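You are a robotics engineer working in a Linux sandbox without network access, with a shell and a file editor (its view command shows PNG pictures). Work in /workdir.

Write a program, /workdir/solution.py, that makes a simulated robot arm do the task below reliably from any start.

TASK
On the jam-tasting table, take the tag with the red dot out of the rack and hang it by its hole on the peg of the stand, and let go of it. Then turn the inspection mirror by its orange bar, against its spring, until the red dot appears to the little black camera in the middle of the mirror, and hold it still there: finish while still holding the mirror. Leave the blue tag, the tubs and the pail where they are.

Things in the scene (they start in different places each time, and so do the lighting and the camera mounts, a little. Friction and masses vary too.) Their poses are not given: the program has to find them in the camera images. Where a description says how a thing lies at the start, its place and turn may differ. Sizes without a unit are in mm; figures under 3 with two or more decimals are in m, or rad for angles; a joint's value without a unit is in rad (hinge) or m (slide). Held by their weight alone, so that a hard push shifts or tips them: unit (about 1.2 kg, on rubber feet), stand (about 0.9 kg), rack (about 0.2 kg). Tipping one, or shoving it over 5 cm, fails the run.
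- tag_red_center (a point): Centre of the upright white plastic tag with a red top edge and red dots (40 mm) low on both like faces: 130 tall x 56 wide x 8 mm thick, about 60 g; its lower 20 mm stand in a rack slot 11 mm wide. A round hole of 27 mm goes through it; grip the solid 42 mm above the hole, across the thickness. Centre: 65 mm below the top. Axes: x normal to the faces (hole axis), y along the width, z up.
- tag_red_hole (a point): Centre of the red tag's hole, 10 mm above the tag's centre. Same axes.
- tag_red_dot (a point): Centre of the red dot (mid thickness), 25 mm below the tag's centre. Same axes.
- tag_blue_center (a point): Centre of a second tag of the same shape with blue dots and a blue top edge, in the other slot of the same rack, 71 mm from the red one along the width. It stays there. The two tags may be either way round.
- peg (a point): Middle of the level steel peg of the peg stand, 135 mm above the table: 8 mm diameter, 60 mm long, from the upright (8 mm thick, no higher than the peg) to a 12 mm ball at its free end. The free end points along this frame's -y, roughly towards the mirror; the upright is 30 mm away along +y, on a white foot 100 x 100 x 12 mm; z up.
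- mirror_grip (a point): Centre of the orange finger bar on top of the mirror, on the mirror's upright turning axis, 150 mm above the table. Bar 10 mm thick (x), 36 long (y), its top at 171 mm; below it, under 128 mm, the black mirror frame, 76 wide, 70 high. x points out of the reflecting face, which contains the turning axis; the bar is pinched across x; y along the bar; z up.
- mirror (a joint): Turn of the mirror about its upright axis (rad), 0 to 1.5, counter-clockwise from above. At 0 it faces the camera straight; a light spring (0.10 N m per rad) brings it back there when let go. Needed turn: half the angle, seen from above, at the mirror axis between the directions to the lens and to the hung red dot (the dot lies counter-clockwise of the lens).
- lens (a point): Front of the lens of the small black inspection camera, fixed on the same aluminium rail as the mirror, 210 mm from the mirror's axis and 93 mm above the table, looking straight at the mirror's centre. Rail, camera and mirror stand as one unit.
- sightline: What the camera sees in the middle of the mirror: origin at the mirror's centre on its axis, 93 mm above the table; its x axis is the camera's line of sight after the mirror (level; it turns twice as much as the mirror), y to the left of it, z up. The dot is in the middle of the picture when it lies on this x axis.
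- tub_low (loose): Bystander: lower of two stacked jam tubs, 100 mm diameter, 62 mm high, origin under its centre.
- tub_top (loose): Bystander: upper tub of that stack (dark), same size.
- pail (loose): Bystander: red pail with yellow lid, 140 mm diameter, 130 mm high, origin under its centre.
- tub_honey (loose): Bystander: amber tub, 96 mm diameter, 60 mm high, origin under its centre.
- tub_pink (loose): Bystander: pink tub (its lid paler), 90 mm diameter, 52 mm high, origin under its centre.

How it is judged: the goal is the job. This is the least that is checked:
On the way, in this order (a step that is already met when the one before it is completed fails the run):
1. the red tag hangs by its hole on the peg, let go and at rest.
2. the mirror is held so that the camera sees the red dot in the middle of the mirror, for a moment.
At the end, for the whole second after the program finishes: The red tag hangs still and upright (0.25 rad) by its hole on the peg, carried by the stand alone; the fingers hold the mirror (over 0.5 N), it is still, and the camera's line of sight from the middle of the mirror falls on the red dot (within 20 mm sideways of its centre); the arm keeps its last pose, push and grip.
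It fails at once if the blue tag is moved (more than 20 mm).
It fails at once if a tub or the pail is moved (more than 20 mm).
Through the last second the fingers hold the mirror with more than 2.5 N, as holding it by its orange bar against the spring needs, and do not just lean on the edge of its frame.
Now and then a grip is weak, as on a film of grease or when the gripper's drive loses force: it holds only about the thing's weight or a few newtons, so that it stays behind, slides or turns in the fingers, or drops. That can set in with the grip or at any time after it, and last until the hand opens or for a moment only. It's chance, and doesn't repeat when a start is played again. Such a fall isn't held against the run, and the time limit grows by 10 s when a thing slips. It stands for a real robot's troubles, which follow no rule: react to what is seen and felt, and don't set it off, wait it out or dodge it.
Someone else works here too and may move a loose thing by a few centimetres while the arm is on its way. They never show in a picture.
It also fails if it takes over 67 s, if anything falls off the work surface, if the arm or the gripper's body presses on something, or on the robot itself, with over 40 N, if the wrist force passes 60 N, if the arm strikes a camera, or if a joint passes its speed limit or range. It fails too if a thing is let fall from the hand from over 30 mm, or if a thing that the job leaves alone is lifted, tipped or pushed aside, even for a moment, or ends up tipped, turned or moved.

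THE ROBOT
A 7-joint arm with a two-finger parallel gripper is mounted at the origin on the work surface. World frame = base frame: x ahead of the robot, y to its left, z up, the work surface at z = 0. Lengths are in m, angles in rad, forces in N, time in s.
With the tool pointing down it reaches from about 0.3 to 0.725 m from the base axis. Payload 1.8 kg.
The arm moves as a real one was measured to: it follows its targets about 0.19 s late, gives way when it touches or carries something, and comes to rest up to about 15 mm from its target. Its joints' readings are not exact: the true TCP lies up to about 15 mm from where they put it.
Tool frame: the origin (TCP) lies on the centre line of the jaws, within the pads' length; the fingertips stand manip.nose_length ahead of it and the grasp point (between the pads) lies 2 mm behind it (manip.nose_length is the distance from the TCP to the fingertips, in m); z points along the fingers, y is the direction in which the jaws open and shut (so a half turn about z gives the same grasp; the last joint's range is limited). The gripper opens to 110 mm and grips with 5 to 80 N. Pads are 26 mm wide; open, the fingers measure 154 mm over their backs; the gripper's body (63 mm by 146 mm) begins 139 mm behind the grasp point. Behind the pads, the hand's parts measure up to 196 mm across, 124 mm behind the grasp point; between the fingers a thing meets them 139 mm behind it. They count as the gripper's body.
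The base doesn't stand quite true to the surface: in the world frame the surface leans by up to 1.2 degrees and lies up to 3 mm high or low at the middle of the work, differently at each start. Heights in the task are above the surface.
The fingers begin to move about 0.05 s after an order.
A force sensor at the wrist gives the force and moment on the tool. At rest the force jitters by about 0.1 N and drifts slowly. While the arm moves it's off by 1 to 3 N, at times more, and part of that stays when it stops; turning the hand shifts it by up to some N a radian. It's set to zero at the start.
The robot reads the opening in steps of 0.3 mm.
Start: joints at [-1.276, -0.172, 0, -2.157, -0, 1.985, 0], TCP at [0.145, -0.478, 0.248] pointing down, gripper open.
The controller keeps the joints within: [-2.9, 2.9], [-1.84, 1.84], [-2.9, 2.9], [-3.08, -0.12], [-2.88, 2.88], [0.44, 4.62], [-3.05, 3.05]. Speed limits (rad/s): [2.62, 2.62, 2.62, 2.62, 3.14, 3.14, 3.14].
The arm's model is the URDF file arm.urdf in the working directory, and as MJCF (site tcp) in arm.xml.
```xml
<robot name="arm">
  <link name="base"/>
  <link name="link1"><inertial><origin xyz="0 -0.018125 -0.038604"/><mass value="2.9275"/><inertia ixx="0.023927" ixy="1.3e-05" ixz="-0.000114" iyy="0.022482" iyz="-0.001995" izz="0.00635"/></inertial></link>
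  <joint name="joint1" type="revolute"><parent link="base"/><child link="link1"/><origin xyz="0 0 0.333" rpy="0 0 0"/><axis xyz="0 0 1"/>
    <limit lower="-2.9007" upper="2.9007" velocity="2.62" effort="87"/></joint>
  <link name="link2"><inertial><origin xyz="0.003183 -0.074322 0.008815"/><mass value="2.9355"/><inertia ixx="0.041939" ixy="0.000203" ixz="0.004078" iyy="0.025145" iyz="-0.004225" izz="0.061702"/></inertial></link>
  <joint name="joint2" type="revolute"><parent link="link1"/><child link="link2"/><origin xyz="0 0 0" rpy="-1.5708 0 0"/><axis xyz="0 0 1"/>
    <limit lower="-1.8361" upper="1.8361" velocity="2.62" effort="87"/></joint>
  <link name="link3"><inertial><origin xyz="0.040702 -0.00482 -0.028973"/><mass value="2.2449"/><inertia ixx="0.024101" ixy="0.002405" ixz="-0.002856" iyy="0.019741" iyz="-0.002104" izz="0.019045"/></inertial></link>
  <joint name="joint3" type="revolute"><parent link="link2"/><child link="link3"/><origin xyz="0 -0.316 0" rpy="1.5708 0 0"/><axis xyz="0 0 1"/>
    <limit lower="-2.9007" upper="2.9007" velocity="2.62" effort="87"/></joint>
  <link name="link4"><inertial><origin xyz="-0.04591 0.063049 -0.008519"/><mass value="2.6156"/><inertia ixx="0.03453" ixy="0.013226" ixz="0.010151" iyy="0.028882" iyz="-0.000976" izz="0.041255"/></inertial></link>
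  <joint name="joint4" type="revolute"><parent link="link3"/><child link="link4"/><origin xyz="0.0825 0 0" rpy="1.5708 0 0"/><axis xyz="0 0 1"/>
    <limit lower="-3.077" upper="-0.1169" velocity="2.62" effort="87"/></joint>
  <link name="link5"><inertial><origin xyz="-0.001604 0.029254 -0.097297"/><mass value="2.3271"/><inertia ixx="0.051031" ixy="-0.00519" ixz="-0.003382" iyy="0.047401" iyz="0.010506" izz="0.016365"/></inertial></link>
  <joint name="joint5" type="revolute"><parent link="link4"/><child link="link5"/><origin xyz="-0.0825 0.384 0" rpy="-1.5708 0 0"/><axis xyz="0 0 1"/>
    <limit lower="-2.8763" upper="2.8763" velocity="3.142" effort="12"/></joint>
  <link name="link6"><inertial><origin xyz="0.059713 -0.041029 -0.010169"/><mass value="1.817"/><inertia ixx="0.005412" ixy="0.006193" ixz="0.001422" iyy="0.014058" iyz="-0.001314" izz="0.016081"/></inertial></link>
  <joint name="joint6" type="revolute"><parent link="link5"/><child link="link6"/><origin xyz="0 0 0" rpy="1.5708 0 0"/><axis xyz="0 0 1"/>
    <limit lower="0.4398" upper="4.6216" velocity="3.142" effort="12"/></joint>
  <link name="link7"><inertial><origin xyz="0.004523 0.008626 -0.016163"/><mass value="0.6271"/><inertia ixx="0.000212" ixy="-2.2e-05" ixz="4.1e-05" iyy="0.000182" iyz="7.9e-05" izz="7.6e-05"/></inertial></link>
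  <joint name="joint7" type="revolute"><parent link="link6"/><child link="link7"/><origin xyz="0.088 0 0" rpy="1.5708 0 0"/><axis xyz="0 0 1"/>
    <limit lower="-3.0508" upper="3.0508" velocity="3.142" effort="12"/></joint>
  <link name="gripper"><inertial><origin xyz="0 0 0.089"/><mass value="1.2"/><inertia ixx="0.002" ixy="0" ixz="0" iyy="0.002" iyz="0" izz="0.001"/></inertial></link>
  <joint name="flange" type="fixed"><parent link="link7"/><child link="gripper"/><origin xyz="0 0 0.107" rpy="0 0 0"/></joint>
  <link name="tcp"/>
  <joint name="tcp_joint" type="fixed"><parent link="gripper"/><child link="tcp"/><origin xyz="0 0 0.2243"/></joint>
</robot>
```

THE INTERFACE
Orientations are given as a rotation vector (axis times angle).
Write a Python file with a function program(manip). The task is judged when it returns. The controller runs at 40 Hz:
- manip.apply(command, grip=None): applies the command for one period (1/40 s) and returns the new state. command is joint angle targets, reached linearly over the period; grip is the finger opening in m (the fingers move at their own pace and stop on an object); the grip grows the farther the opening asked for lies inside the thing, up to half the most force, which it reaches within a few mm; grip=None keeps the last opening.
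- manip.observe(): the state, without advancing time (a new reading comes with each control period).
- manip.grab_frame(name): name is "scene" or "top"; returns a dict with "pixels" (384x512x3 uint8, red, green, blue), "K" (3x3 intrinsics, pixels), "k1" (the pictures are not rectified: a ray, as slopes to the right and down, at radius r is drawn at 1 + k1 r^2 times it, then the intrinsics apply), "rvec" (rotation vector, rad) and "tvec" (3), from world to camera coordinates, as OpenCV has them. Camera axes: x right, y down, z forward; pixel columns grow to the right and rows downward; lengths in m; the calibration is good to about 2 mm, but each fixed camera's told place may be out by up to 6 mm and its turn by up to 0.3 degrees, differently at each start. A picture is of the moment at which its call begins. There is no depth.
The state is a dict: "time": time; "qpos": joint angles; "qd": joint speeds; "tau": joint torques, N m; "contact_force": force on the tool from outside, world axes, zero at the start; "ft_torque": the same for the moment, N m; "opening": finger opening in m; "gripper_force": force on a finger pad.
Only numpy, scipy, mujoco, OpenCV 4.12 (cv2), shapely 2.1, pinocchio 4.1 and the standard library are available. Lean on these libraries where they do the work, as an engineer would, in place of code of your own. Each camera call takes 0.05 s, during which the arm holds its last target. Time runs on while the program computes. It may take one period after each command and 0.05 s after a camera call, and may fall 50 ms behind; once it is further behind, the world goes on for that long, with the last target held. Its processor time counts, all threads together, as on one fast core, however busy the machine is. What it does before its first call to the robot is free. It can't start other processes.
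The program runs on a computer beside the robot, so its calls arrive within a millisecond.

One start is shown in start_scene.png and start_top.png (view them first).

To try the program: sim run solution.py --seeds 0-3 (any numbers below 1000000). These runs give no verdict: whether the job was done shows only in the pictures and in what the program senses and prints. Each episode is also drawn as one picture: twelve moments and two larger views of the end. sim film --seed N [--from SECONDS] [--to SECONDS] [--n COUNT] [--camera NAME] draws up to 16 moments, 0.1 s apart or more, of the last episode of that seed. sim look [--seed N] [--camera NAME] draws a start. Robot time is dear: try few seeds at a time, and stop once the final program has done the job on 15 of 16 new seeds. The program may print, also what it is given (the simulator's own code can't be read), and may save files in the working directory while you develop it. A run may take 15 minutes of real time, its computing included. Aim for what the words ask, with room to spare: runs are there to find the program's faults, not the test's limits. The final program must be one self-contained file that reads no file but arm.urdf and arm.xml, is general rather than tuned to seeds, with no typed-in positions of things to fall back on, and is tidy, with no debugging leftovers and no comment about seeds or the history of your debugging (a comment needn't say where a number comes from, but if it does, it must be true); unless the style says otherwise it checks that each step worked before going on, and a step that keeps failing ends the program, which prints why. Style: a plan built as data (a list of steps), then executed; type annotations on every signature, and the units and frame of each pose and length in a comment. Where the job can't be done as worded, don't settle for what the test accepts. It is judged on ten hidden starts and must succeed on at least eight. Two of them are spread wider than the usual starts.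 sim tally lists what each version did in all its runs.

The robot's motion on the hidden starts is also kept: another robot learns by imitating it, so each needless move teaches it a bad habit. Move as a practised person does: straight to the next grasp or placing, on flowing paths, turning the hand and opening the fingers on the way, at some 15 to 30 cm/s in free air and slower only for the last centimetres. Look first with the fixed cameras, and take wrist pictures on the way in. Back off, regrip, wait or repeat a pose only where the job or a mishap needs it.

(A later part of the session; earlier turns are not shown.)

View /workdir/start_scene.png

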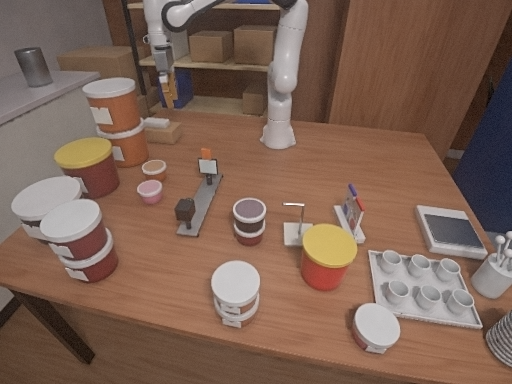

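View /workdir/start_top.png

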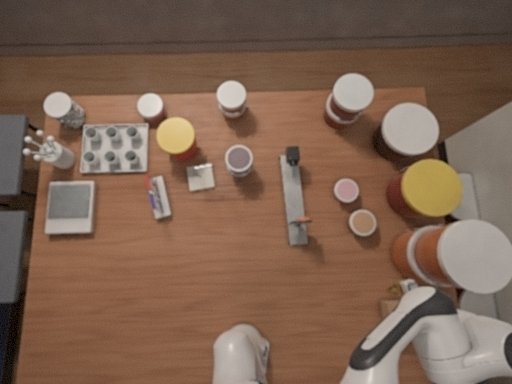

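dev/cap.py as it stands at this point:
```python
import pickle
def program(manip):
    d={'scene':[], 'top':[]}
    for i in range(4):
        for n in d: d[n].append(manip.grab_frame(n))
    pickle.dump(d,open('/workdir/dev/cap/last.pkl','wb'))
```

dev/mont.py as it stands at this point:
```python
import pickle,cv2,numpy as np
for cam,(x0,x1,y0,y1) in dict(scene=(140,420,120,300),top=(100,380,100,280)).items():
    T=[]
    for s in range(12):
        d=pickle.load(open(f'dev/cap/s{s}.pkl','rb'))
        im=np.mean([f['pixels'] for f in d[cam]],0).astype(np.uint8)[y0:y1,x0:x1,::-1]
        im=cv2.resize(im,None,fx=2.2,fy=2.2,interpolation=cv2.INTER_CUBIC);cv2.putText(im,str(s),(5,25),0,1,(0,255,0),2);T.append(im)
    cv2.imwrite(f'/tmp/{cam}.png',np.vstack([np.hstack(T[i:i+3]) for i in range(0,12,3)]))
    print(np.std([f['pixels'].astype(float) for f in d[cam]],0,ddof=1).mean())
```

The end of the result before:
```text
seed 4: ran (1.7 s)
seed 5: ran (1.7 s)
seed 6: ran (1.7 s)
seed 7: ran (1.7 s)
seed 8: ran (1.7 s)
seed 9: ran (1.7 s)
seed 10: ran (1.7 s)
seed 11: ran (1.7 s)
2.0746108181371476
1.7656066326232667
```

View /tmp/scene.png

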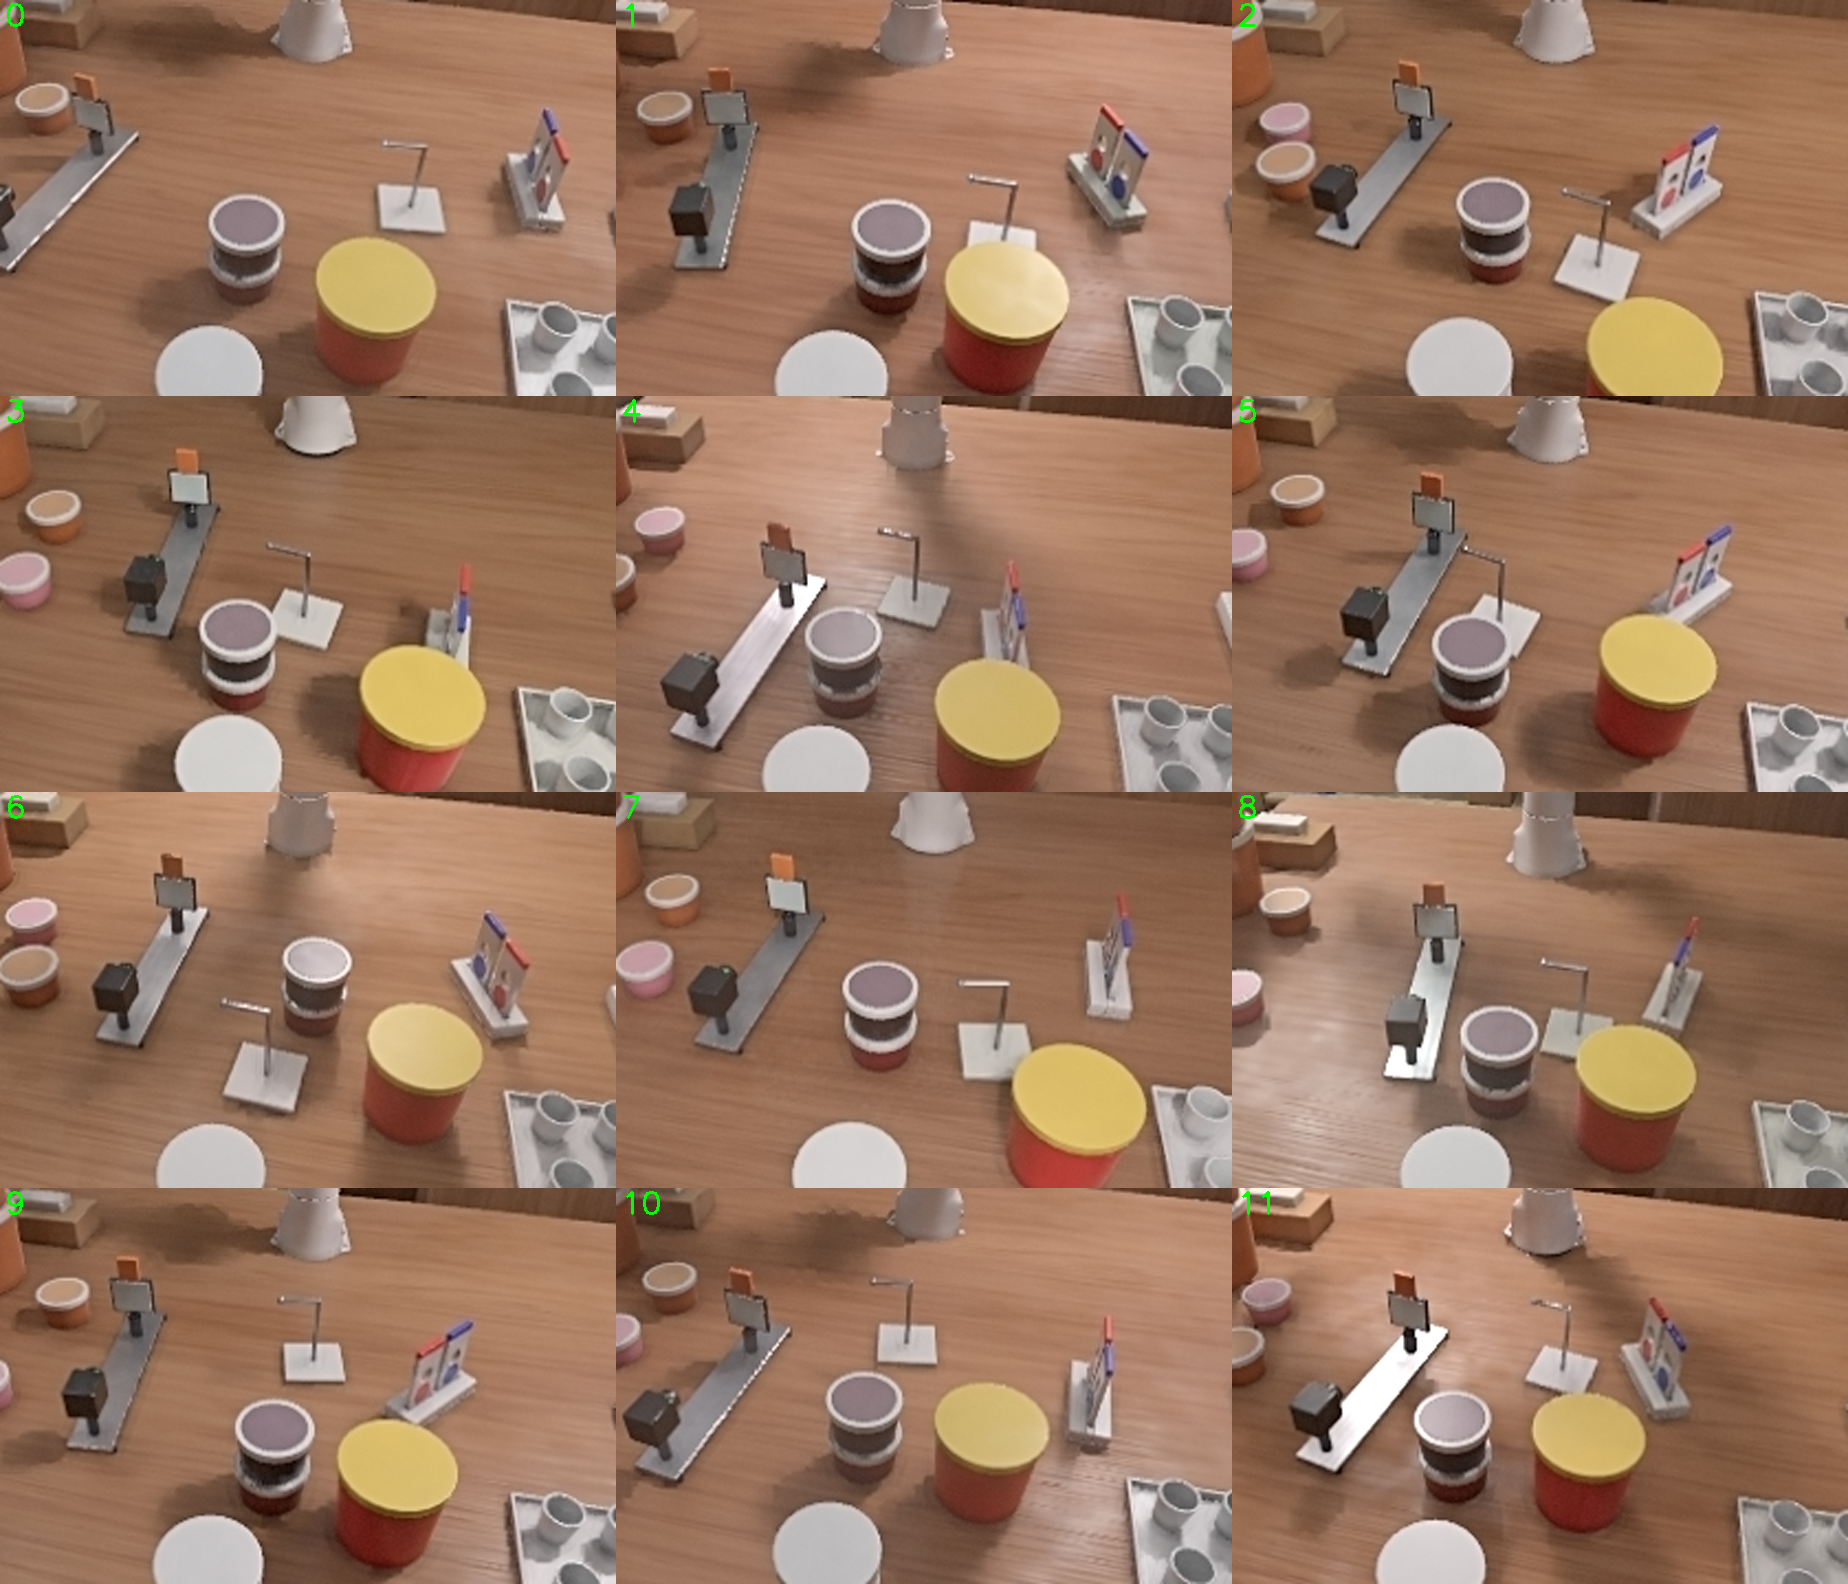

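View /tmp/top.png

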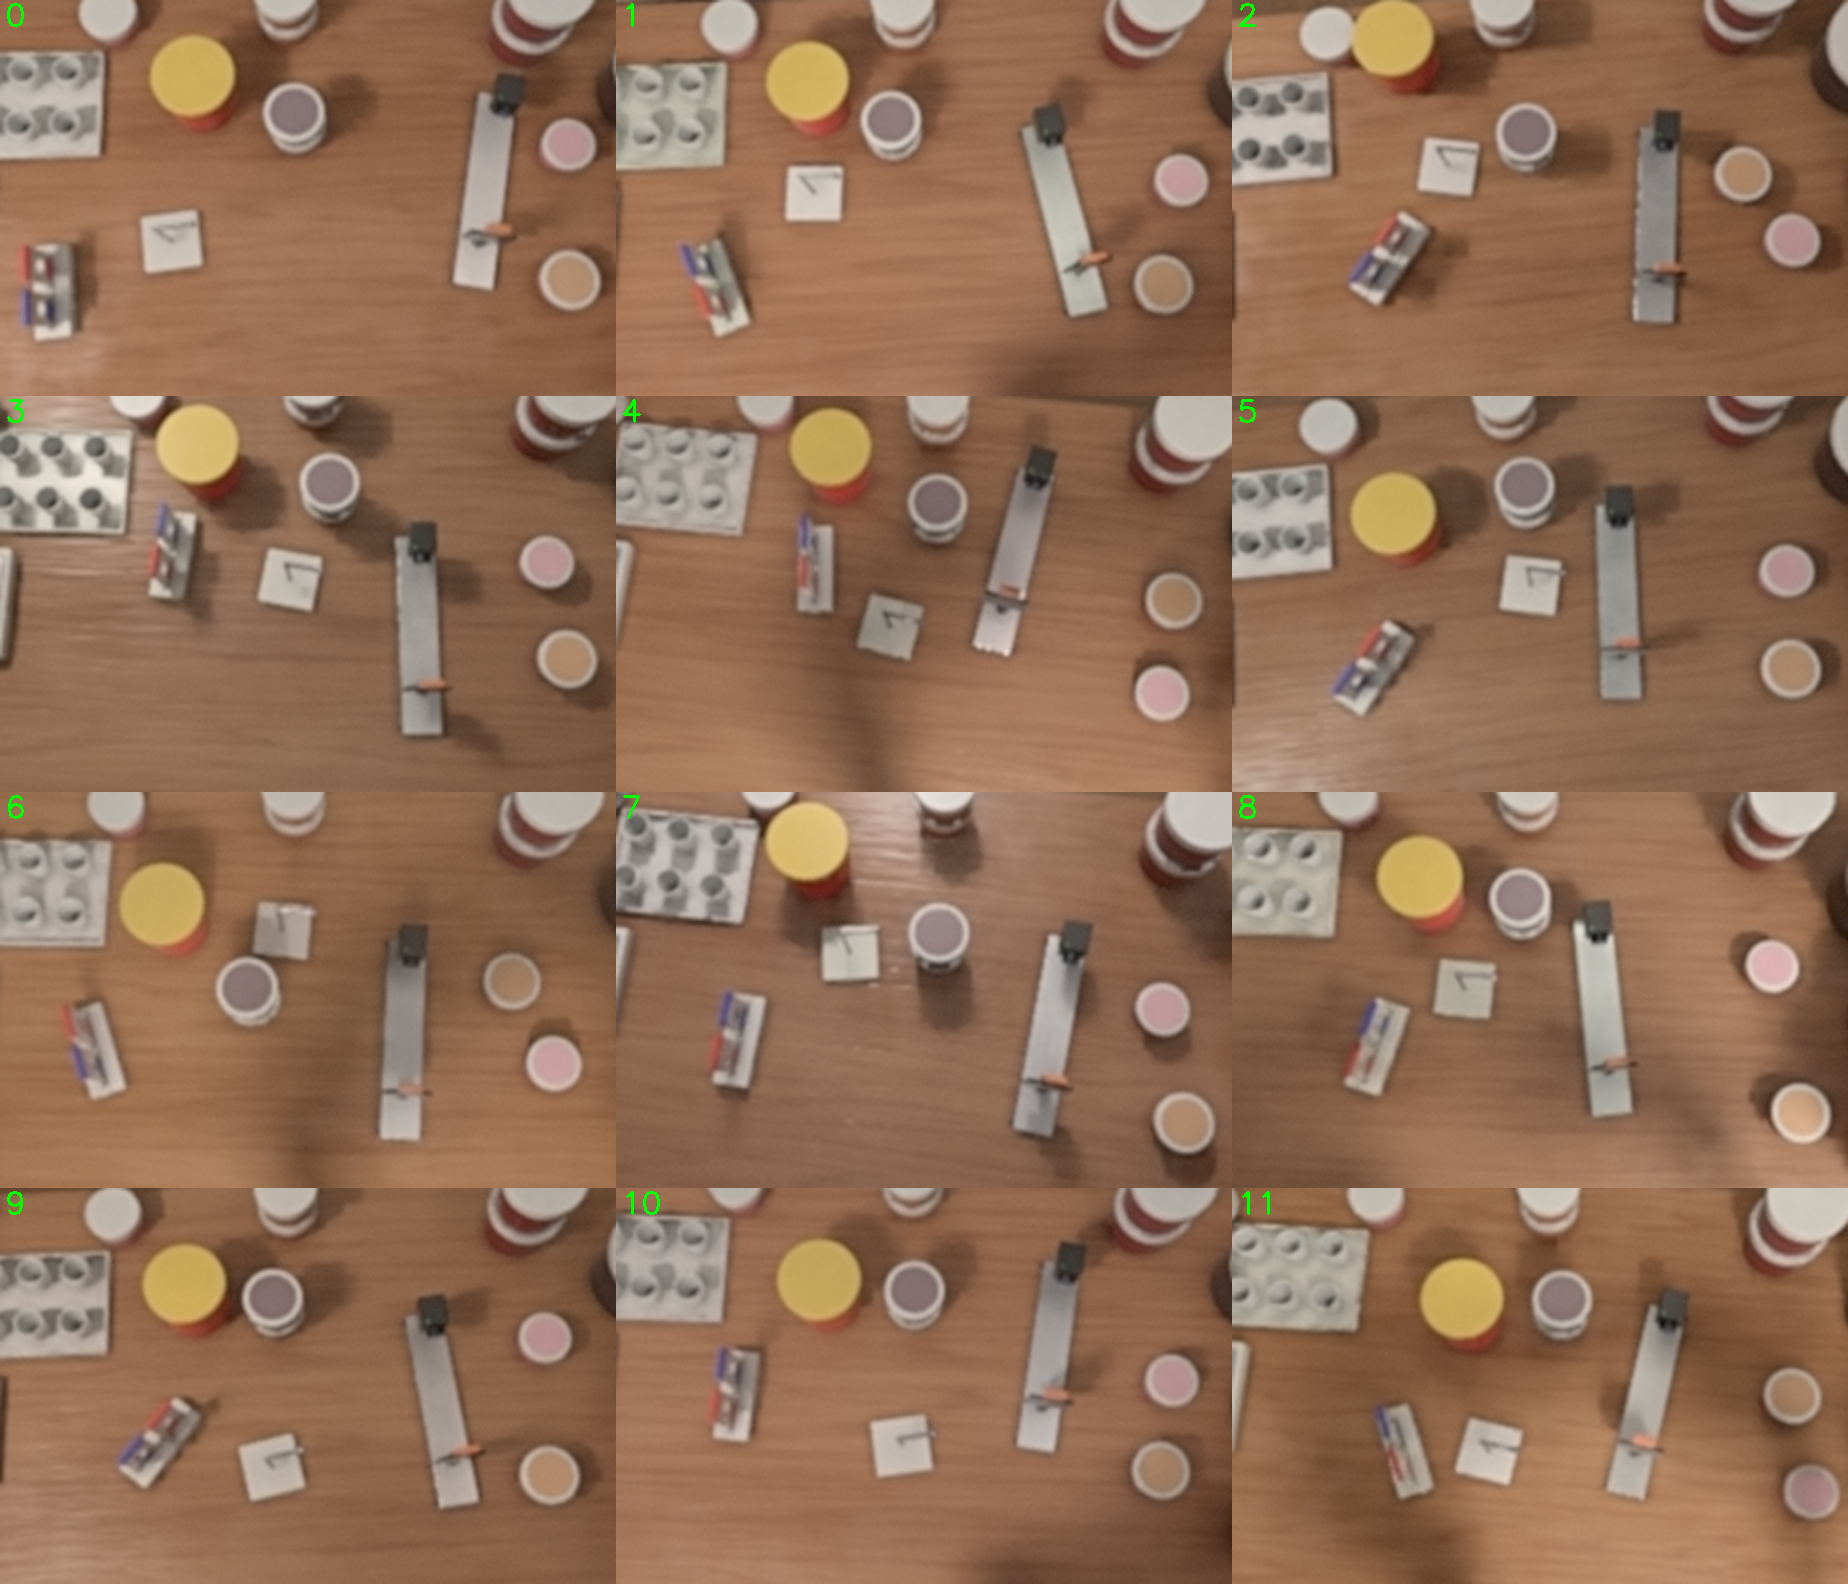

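```bash
cd /workdir; cat > dev/kin.py <<'E'
import numpy as np, mujoco, cv2
from scipy.spatial.transform import Rotation as Rot
M=mujoco.MjModel.from_xml_path('/workdir/arm.xml'); D=mujoco.MjData(M)
def fk(q):
    D.qpos[:]=q; mujoco.mj_kinematics(M,D); mujoco.mj_comPos(M,D)
    J=np.zeros((6,7)); mujoco.mj_jacSite(M,D,J[:3],J[3:],0)
    return D.site_xpos[0].copy(), D.site_xmat[0].reshape(3,3).copy(), J
def ik(p,R,q,n=20):
    q=q.copy()
    for _ in range(n):
        a,b,J=fk(q); e=np.r_[p-a,cv2.Rodrigues(R@b.T)[0].ravel()]
        Jp=J.T@np.linalg.inv(J@J.T+1e-4*np.eye(6))
        z=np.zeros(7); z[2]=-0.3*q[2]
        q+=Jp@e+(np.eye(7)-Jp@J)@z
    return q
def down(yaw): return Rot.from_euler('z',yaw).as_matrix()@np.diag([1.,-1,-1])
E
cat > dev/explore.py <<'E'
import sys,pickle; sys.path.insert(0,'/workdir/dev')
import numpy as np, mujoco, cv2
exec(open('/workdir/dev/kin.py').read())
def program(m):
    log=[];shots=[]
    q=m.observe()['qpos'].copy()
    def shot():
        s=m.observe(); shots.append(dict(s=s,scene=m.grab_frame('scene'),top=m.grab_frame('top')))
    shot()
    for p,yaw,g,T in [((.42,-.17,.25),-1.57,.05,2),((.42,-.17,.25),-0.9,.01,1),((.45,.1,.24),-.8,.05,1.4),((.5,.3,.22),0,.05,1.4),((.5,.3,.22),0.5,.008,1),((.55,.15,.22),0,.008,1.2),((.7,0.05,.25),0,.05,1.3),((.7,0.05,.25),0,.008,.6),((.7,0.05,.25),-.8,.05,1),((.7,0.05,.25),-1.57,.05,1),((.7,0.05,.25),0.8,.05,2),((.7,0.05,.25),1.57,.05,1)]:
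        q1=ik(np.array(p),down(yaw),q); n=int(T*40)
        for i in range(n+24):
            t=min(1,(i+1)/n); c=q+(q1-q)*(10*t**3-15*t**4+6*t**5)
            log.append((c,m.apply(c,g)))
        q=q1; shot()
        print(np.round(q,2),np.round((fk(m.observe()['qpos'])[0]-p)*1e3,1),np.round((m.observe()['qpos']-q)*1e3,1),np.round(m.observe()['contact_force'],2),np.round(m.observe()['ft_torque'],3))
    pickle.dump((log,shots),open('/workdir/dev/explore.pkl','wb'))
E
sim run dev/explore.py --seeds 0; ls pics
python - <<'E'
import pickle,cv2,numpy as np
exec(open('/workdir/dev/kin.py').read())
log,shots=pickle.load(open('/workdir/dev/explore.pkl','rb'))
for cam in ('scene','top'):
    T=[]
    f=shots[0][cam];print(-cv2.Rodrigues(f['rvec'])[0].T@f['tvec'])
    for s in shots[1:]:
        f=s[cam];p,R,_=fk(s['s']['qpos'])
        pr=lambda p:cv2.projectPoints(p[None],f['rvec'],f['tvec'],f['K'],np.array([f['k1'],0,0,0]))[0].ravel()
        c=pr(p-R[:,2]*.07);k=4
        A=np.array([[k,0,230-k*c[0]],[0,k,230-k*c[1]]])
        im=cv2.warpAffine(f['pixels'][:,:,::-1],A,(460,460),flags=cv2.INTER_CUBIC)
        cv2.circle(im,tuple((A@np.r_[pr(p),1]).astype(int)),2,(0,255,0),-1);T.append(im)
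    cv2.imwrite(f'/tmp/{cam}.png',np.vstack([np.hstack(T[i:i+4]) for i in range(0,12,4)]))
E
```

View /tmp/scene.png

View /tmp/top.png

```text
seed 0: ran (24.7 s)
  peaks (forces smoothed over 0.04 s; joint_speed as a share of its limit): {'wrist_N': 1.59, 'joint_speed': 0.63}
  printed:
    [-0.43 -0.32  0.04 -2.3   0.02  1.98  1.17] [ 2.1 -5.2 -3.5] [ -9.   19.3   9.8  10.7 -15.1   3.7  -8.9] [ 0.36 -0.09 -0.24] [ 0.025 -0.087  0.002]
    [-0.38 -0.32 -0.   -2.3  -0.    1.98  0.52] [ 3.7 -1.4 -3.3] [-16.6  19.   17.9  10.7   1.1   3.6  19.1] [-0.42  0.11 -0.03] [ 0.029 -0.019 -0.003]
    [ 0.19 -0.29  0.03 -2.29  0.01  2.01  1.01] [-4.4 -3.3  0.8] [ -8.3  -1.9   8.9   3.7  -8.3 -20.2  -9.7] [-0.63  0.01 -0.09] [ 0.092 -0.036 -0.005]
    [ 0.54  0.1   0.01 -1.91 -0.    2.01  0.54] [-6.  -3.4 -2.9] [-15.2 -14.5  15.  -25.5   0.6   6.6  18.6] [-1.49 -0.62  0.02] [0.058 0.073 0.01 ]
    [ 0.54  0.1   0.   -1.91 -0.    2.01  0.04] [-6.  -3.4 -2.9] [-17.3 -14.5  17.4 -25.5   0.1   6.6  18.9] [-1.73 -1.31  0.07] [0.007 0.088 0.016]
    [ 0.27  0.06 -0.01 -1.96  0.    2.02  0.27] [ 4.3 -1.8 -4.2] [ -1.7  21.3  -3.   17.8  -0.4  -4.2 -15.6] [-1.46 -0.56 -0.15] [0.038 0.043 0.009]
    [ 0.07  0.49 -0.   -1.27  0.    1.76  0.07] [-3.  -1.4 -2.9] [  2.4 -22.5  -3.5 -43.9  -1.6  28.2  17.5] [-1.5  -0.5   0.07] [0.023 0.086 0.013]
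    [ 0.07  0.49 -0.   -1.27  0.    1.76  0.07] [-3. -1. -3.] [  4.7 -22.2  -6.1 -43.7  -0.   28.2  16.7] [-1.6  -0.88  0.13] [0.018 0.076 0.01 ]
    [ 0.07  0.49 -0.   -1.27  0.    1.76  0.87] [-3.3 -1.  -3.2] [  2.2 -22.1  -2.6 -43.7  -1.7  27.3 -13. ] [-0.76 -0.17  0.01] [ 0.036  0.007 -0.003]
    [ 0.07  0.49 -0.   -1.27  0.    1.76  1.64] [-3.7 -1.  -3.3] [  2.2 -22.   -2.7 -43.7  -1.7  26.4 -13. ] [ 0.25 -0.25 -0.01] [ 0.019 -0.065 -0.001]
    [ 0.06  0.49  0.01 -1.27 -0.    1.76 -0.73] [-3.5  0.9 -2.9] [ 10.6 -22.  -11.8 -43.    4.9  26.4  18.2] [-1.69 -1.65  0.03] [-0.041  0.114  0.017]
    [ 0.07  0.49  0.   -1.27 -0.    1.76 -1.5 ] [-3.5  1.  -2.9] [  5.7 -22.   -5.  -42.9   1.8  26.4  19.4] [-0.93 -2.51  0.11] [-0.121  0.089  0.029]
seed 0 drawn, picture: /workdir/pics/film_13_0.png
1 run
film_13_0.png
look_1.png
[1.23382478 0.11823843 0.70054395]
[ 0.31678564 -0.05412913  1.23168247]
```

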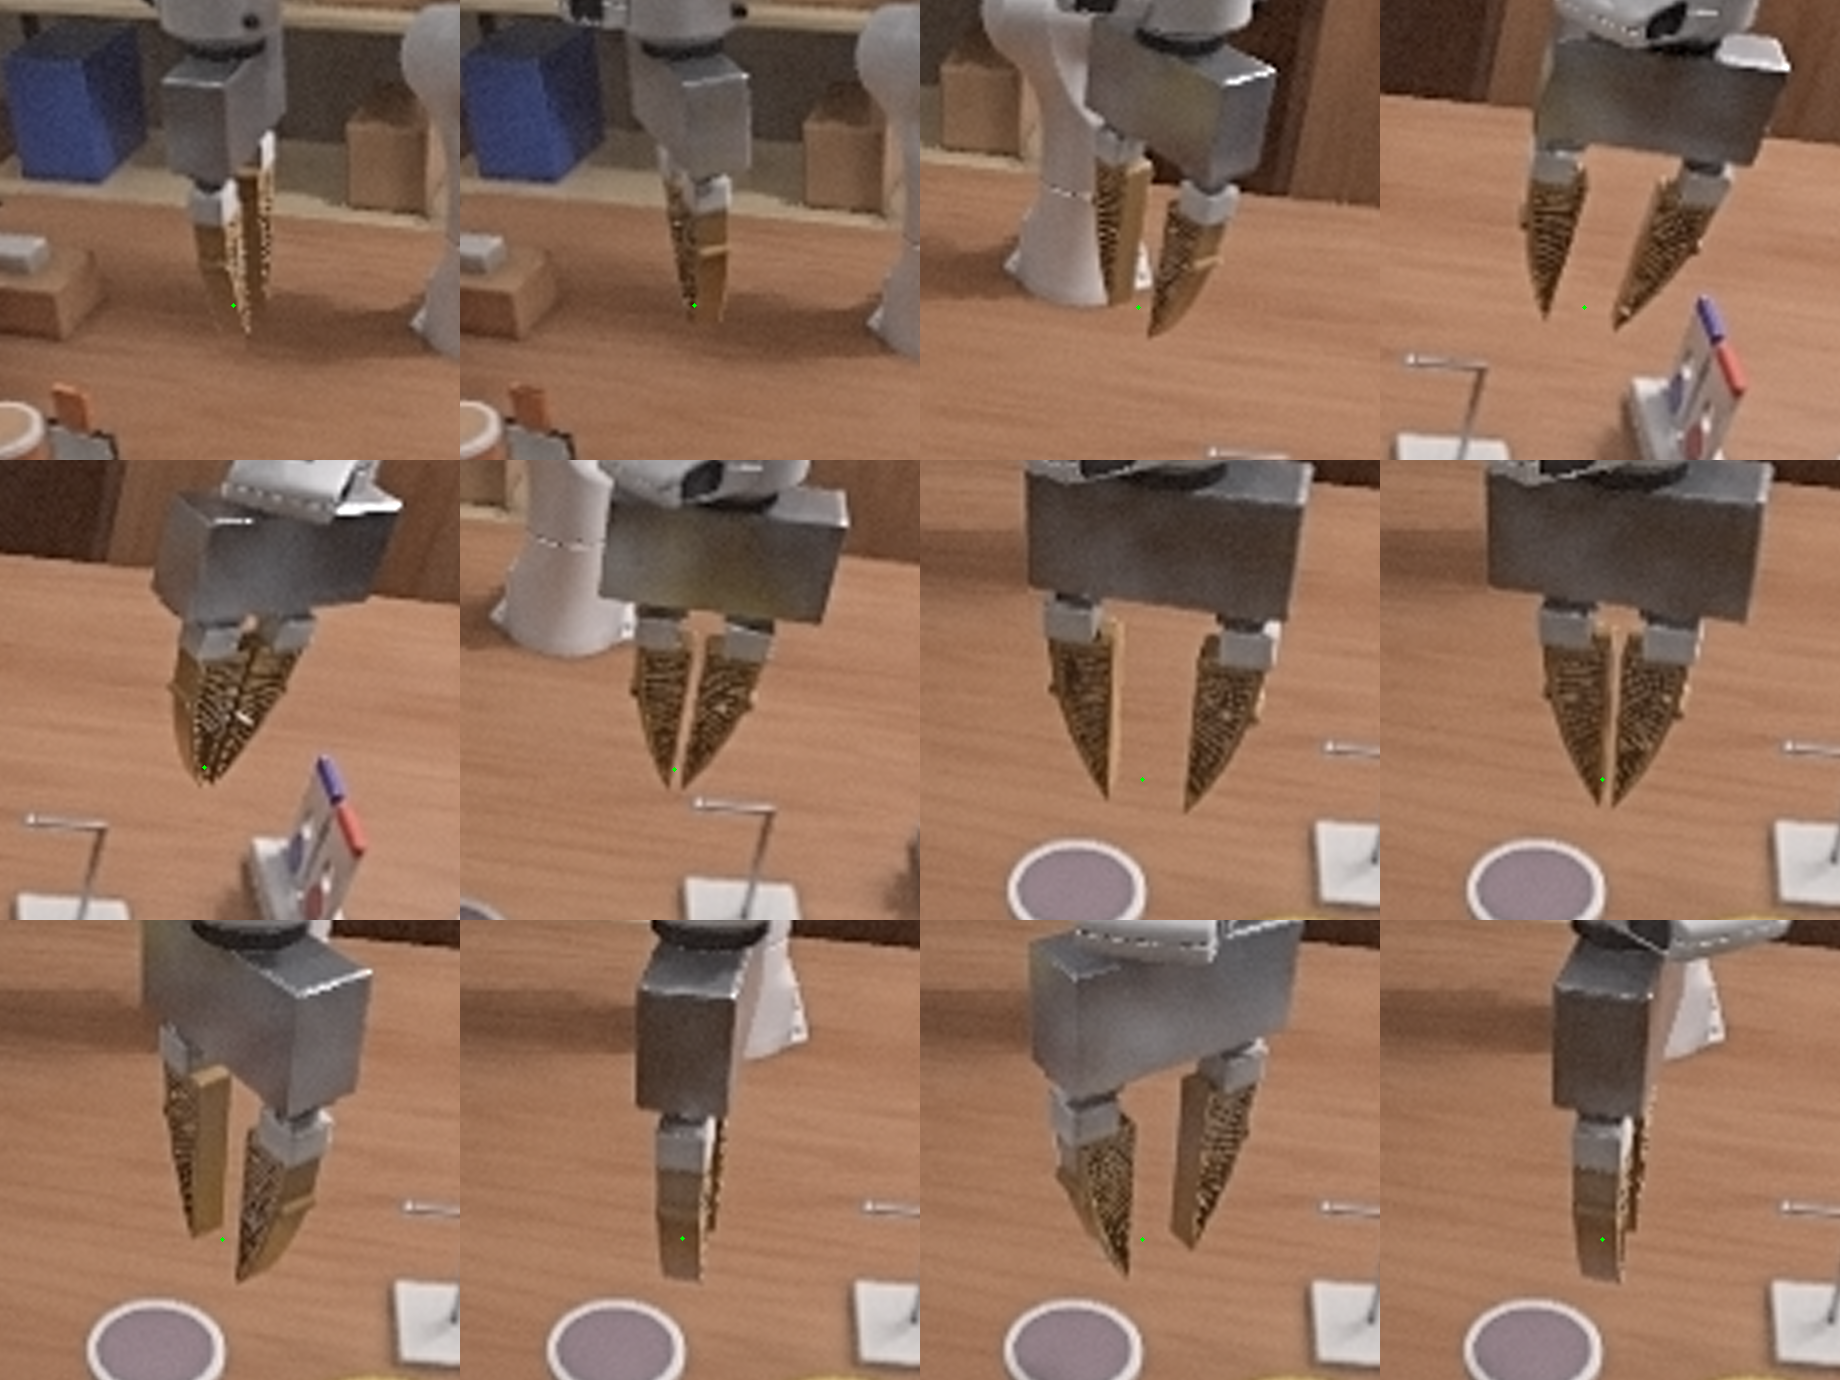

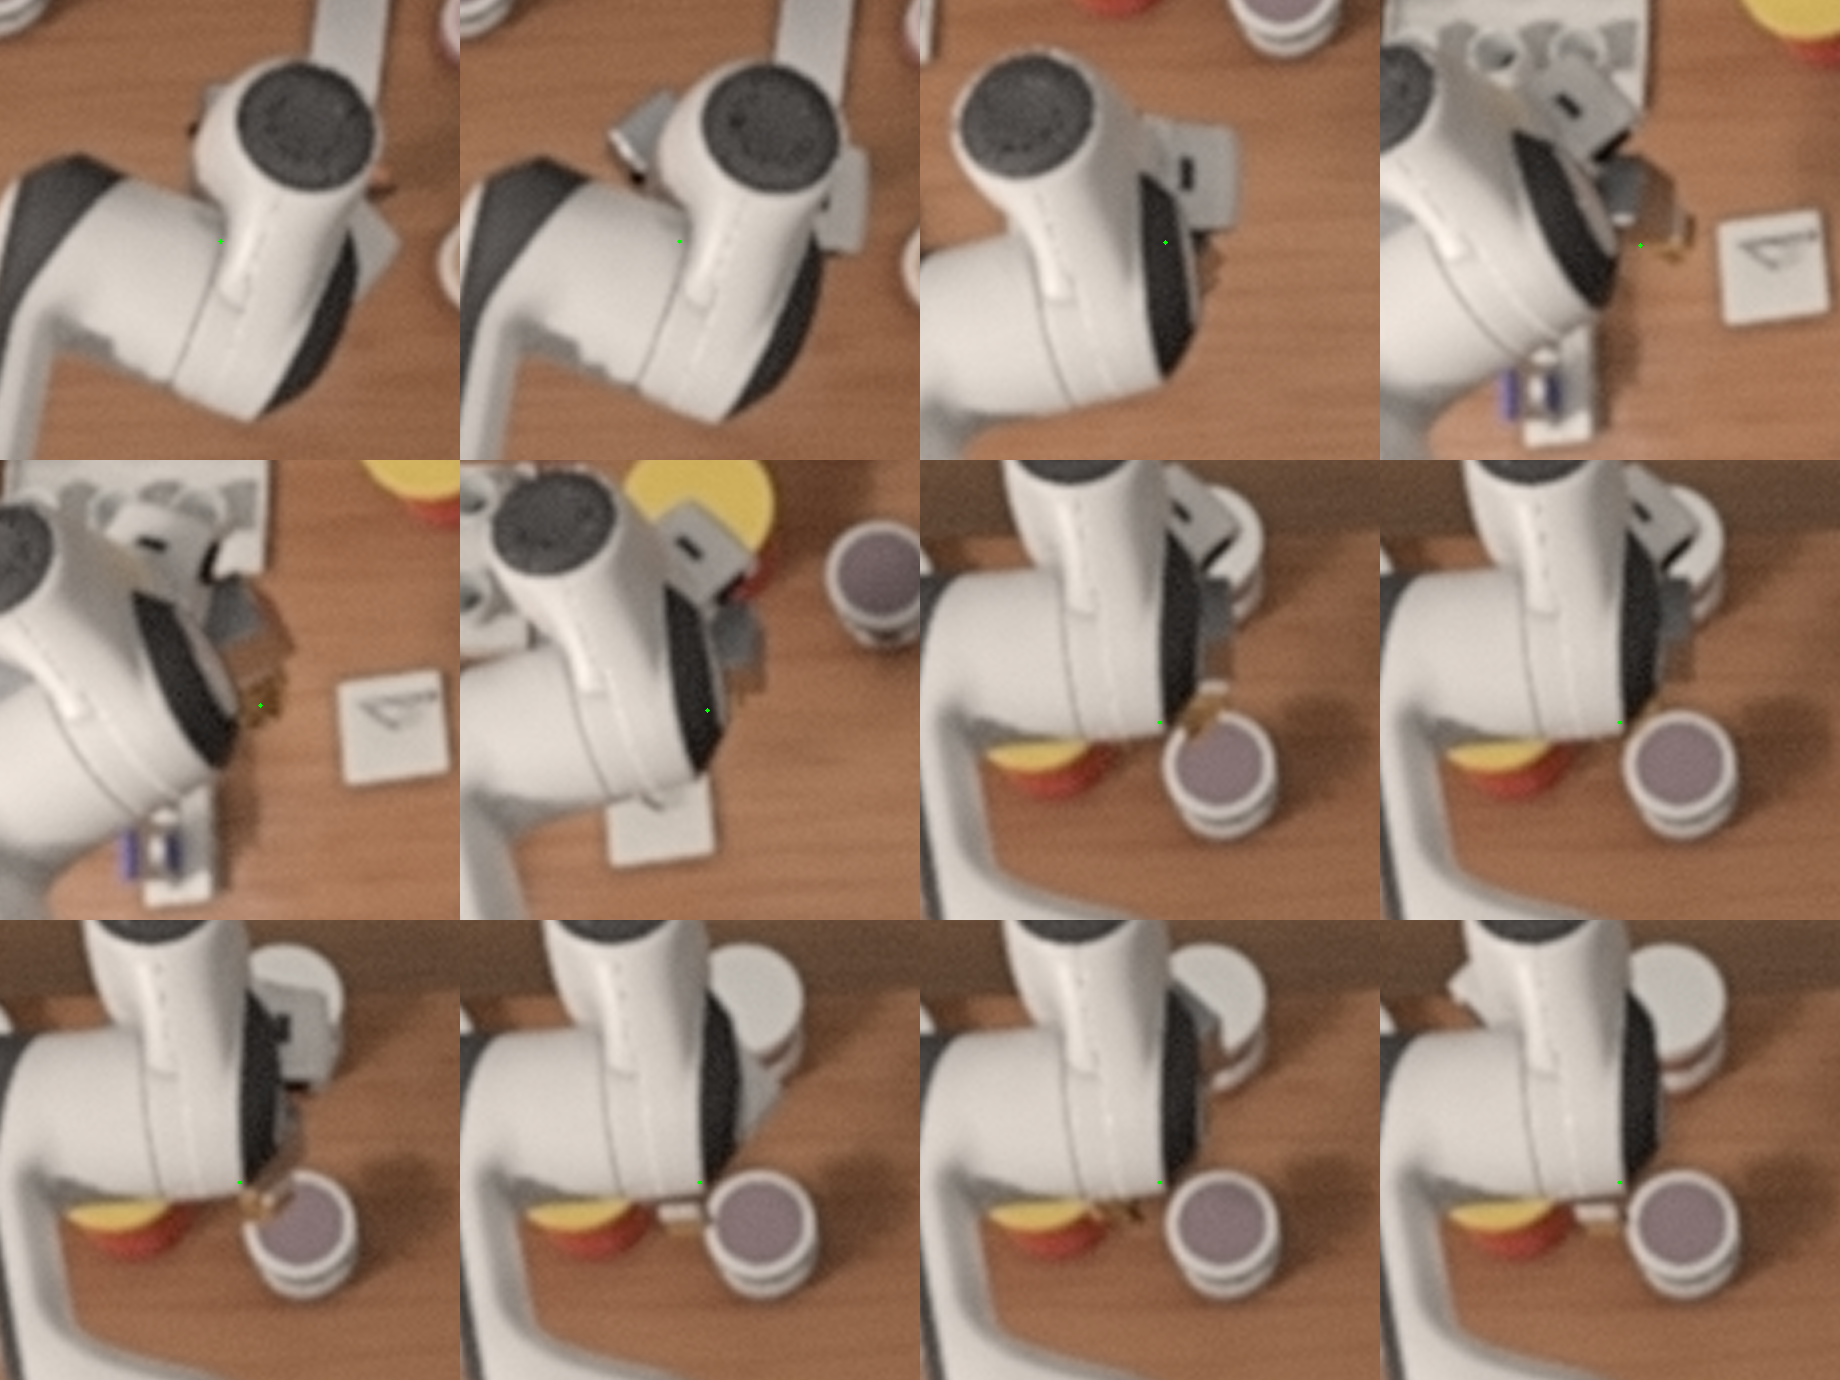

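```bash
cd /workdir; cat > dev/plot.py <<'E'
import numpy as np, cv2
def plot(panels,fn,W=1600,H=190,t=None):
    out=[]
    cols=[(0,0,220),(0,150,0),(220,0,0),(0,140,220),(160,0,160),(100,100,100),(150,150,0)]
    for name,Y in panels:
        Y=np.asarray(Y,float); Y=Y.reshape(len(Y),-1); im=np.full((H,W,3),255,np.uint8)
        tt=np.arange(len(Y))/40 if t is None else np.asarray(t)
        lo,hi=np.nanmin(Y),np.nanmax(Y); hi+=1e-9
        X=(tt-tt[0])/(tt[-1]-tt[0])*(W-1)
        for s in range(int(np.ceil(tt[0])),int(tt[-1])+1):
            x=int((s-tt[0])/(tt[-1]-tt[0])*(W-1)); cv2.line(im,(x,0),(x,H),(225,225,225)); cv2.putText(im,str(s),(x,H-3),0,.35,(0,0,0))
        f=lambda y:H-8-(y-lo)/(hi-lo)*(H-16)
        if lo<0<hi: cv2.line(im,(0,int(f(0))),(W,int(f(0))),(180,180,180))
        for k in range(Y.shape[1]): cv2.polylines(im,[np.c_[X,f(Y[:,k])].astype(np.int32)],False,cols[k%7],1,cv2.LINE_AA)
        cv2.putText(im,f'{name} [{lo:.4g},{hi:.4g}]',(5,14),0,.5,(0,0,0)); im[-1]=0; out.append(im)
    cv2.imwrite(fn,np.vstack(out))
E
python - <<'E'
import pickle,sys;sys.path.insert(0,'dev')
from kin import *; from plot import plot
log,shots=pickle.load(open('/workdir/dev/explore.pkl','rb'))
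C=np.array([l[0] for l in log]);Q=np.array([l[1]['qpos'] for l in log]);V=np.array([l[1]['qd'] for l in log]);t=np.array([l[1]['time'] for l in log])
Vc=np.gradient(C,axis=0)*40
P=[]
for j in range(7):
    mv=abs(V[:,j])>.03
    A=np.c_[V[:,j],np.sign(V[:,j]),np.gradient(V[:,j])*40,np.ones(len(V))]
    w=np.linalg.lstsq(A[mv],(C-Q)[mv,j],rcond=None)[0];print(j,w.round(4),np.std(((C-Q)[:,j]-A@w)[mv]).round(4))
    P.append((f'j{j+1} err, err-lag, v/10',np.c_[(C-Q)[:,j]-w[0]*V[:,j],V[:,j]/20]))
P.append(('F',[l[1]['contact_force'] for l in log]));P.append(('open',[l[1]['opening'] for l in log]))
plot(P,'/tmp/a.png',t=t,H=170)
E
```

View /tmp/a.png

View /workdir/pics/film_13_0.png

```text
0 [0.1622 0.0124 0.0176 0.0067] 0.0033
1 [0.2243 0.0256 0.0273 0.0006] 0.0053
2 [ 0.4515 -0.017   0.0161 -0.0106] 0.0062
3 [0.2458 0.024  0.0196 0.0093] 0.0089
4 [0. 0. 0. 0.] nan
5 [ 0.2473  0.0131  0.014  -0.0157] 0.0017
6 [ 0.1978  0.0144  0.0124 -0.006 ] 0.011
numpy/_core/_methods.py:222: RuntimeWarning: Degrees of freedom <= 0 for slice
  ret = _var(a, axis=axis, dtype=dtype, out=out, ddof=ddof,
numpy/_core/_methods.py:180: RuntimeWarning: invalid value encountered in divide
  arrmean = um.true_divide(arrmean, div, out=arrmean,
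numpy/_core/_methods.py:214: RuntimeWarning: invalid value encountered in scalar divide
  ret = ret.dtype.type(ret / rcount)
```

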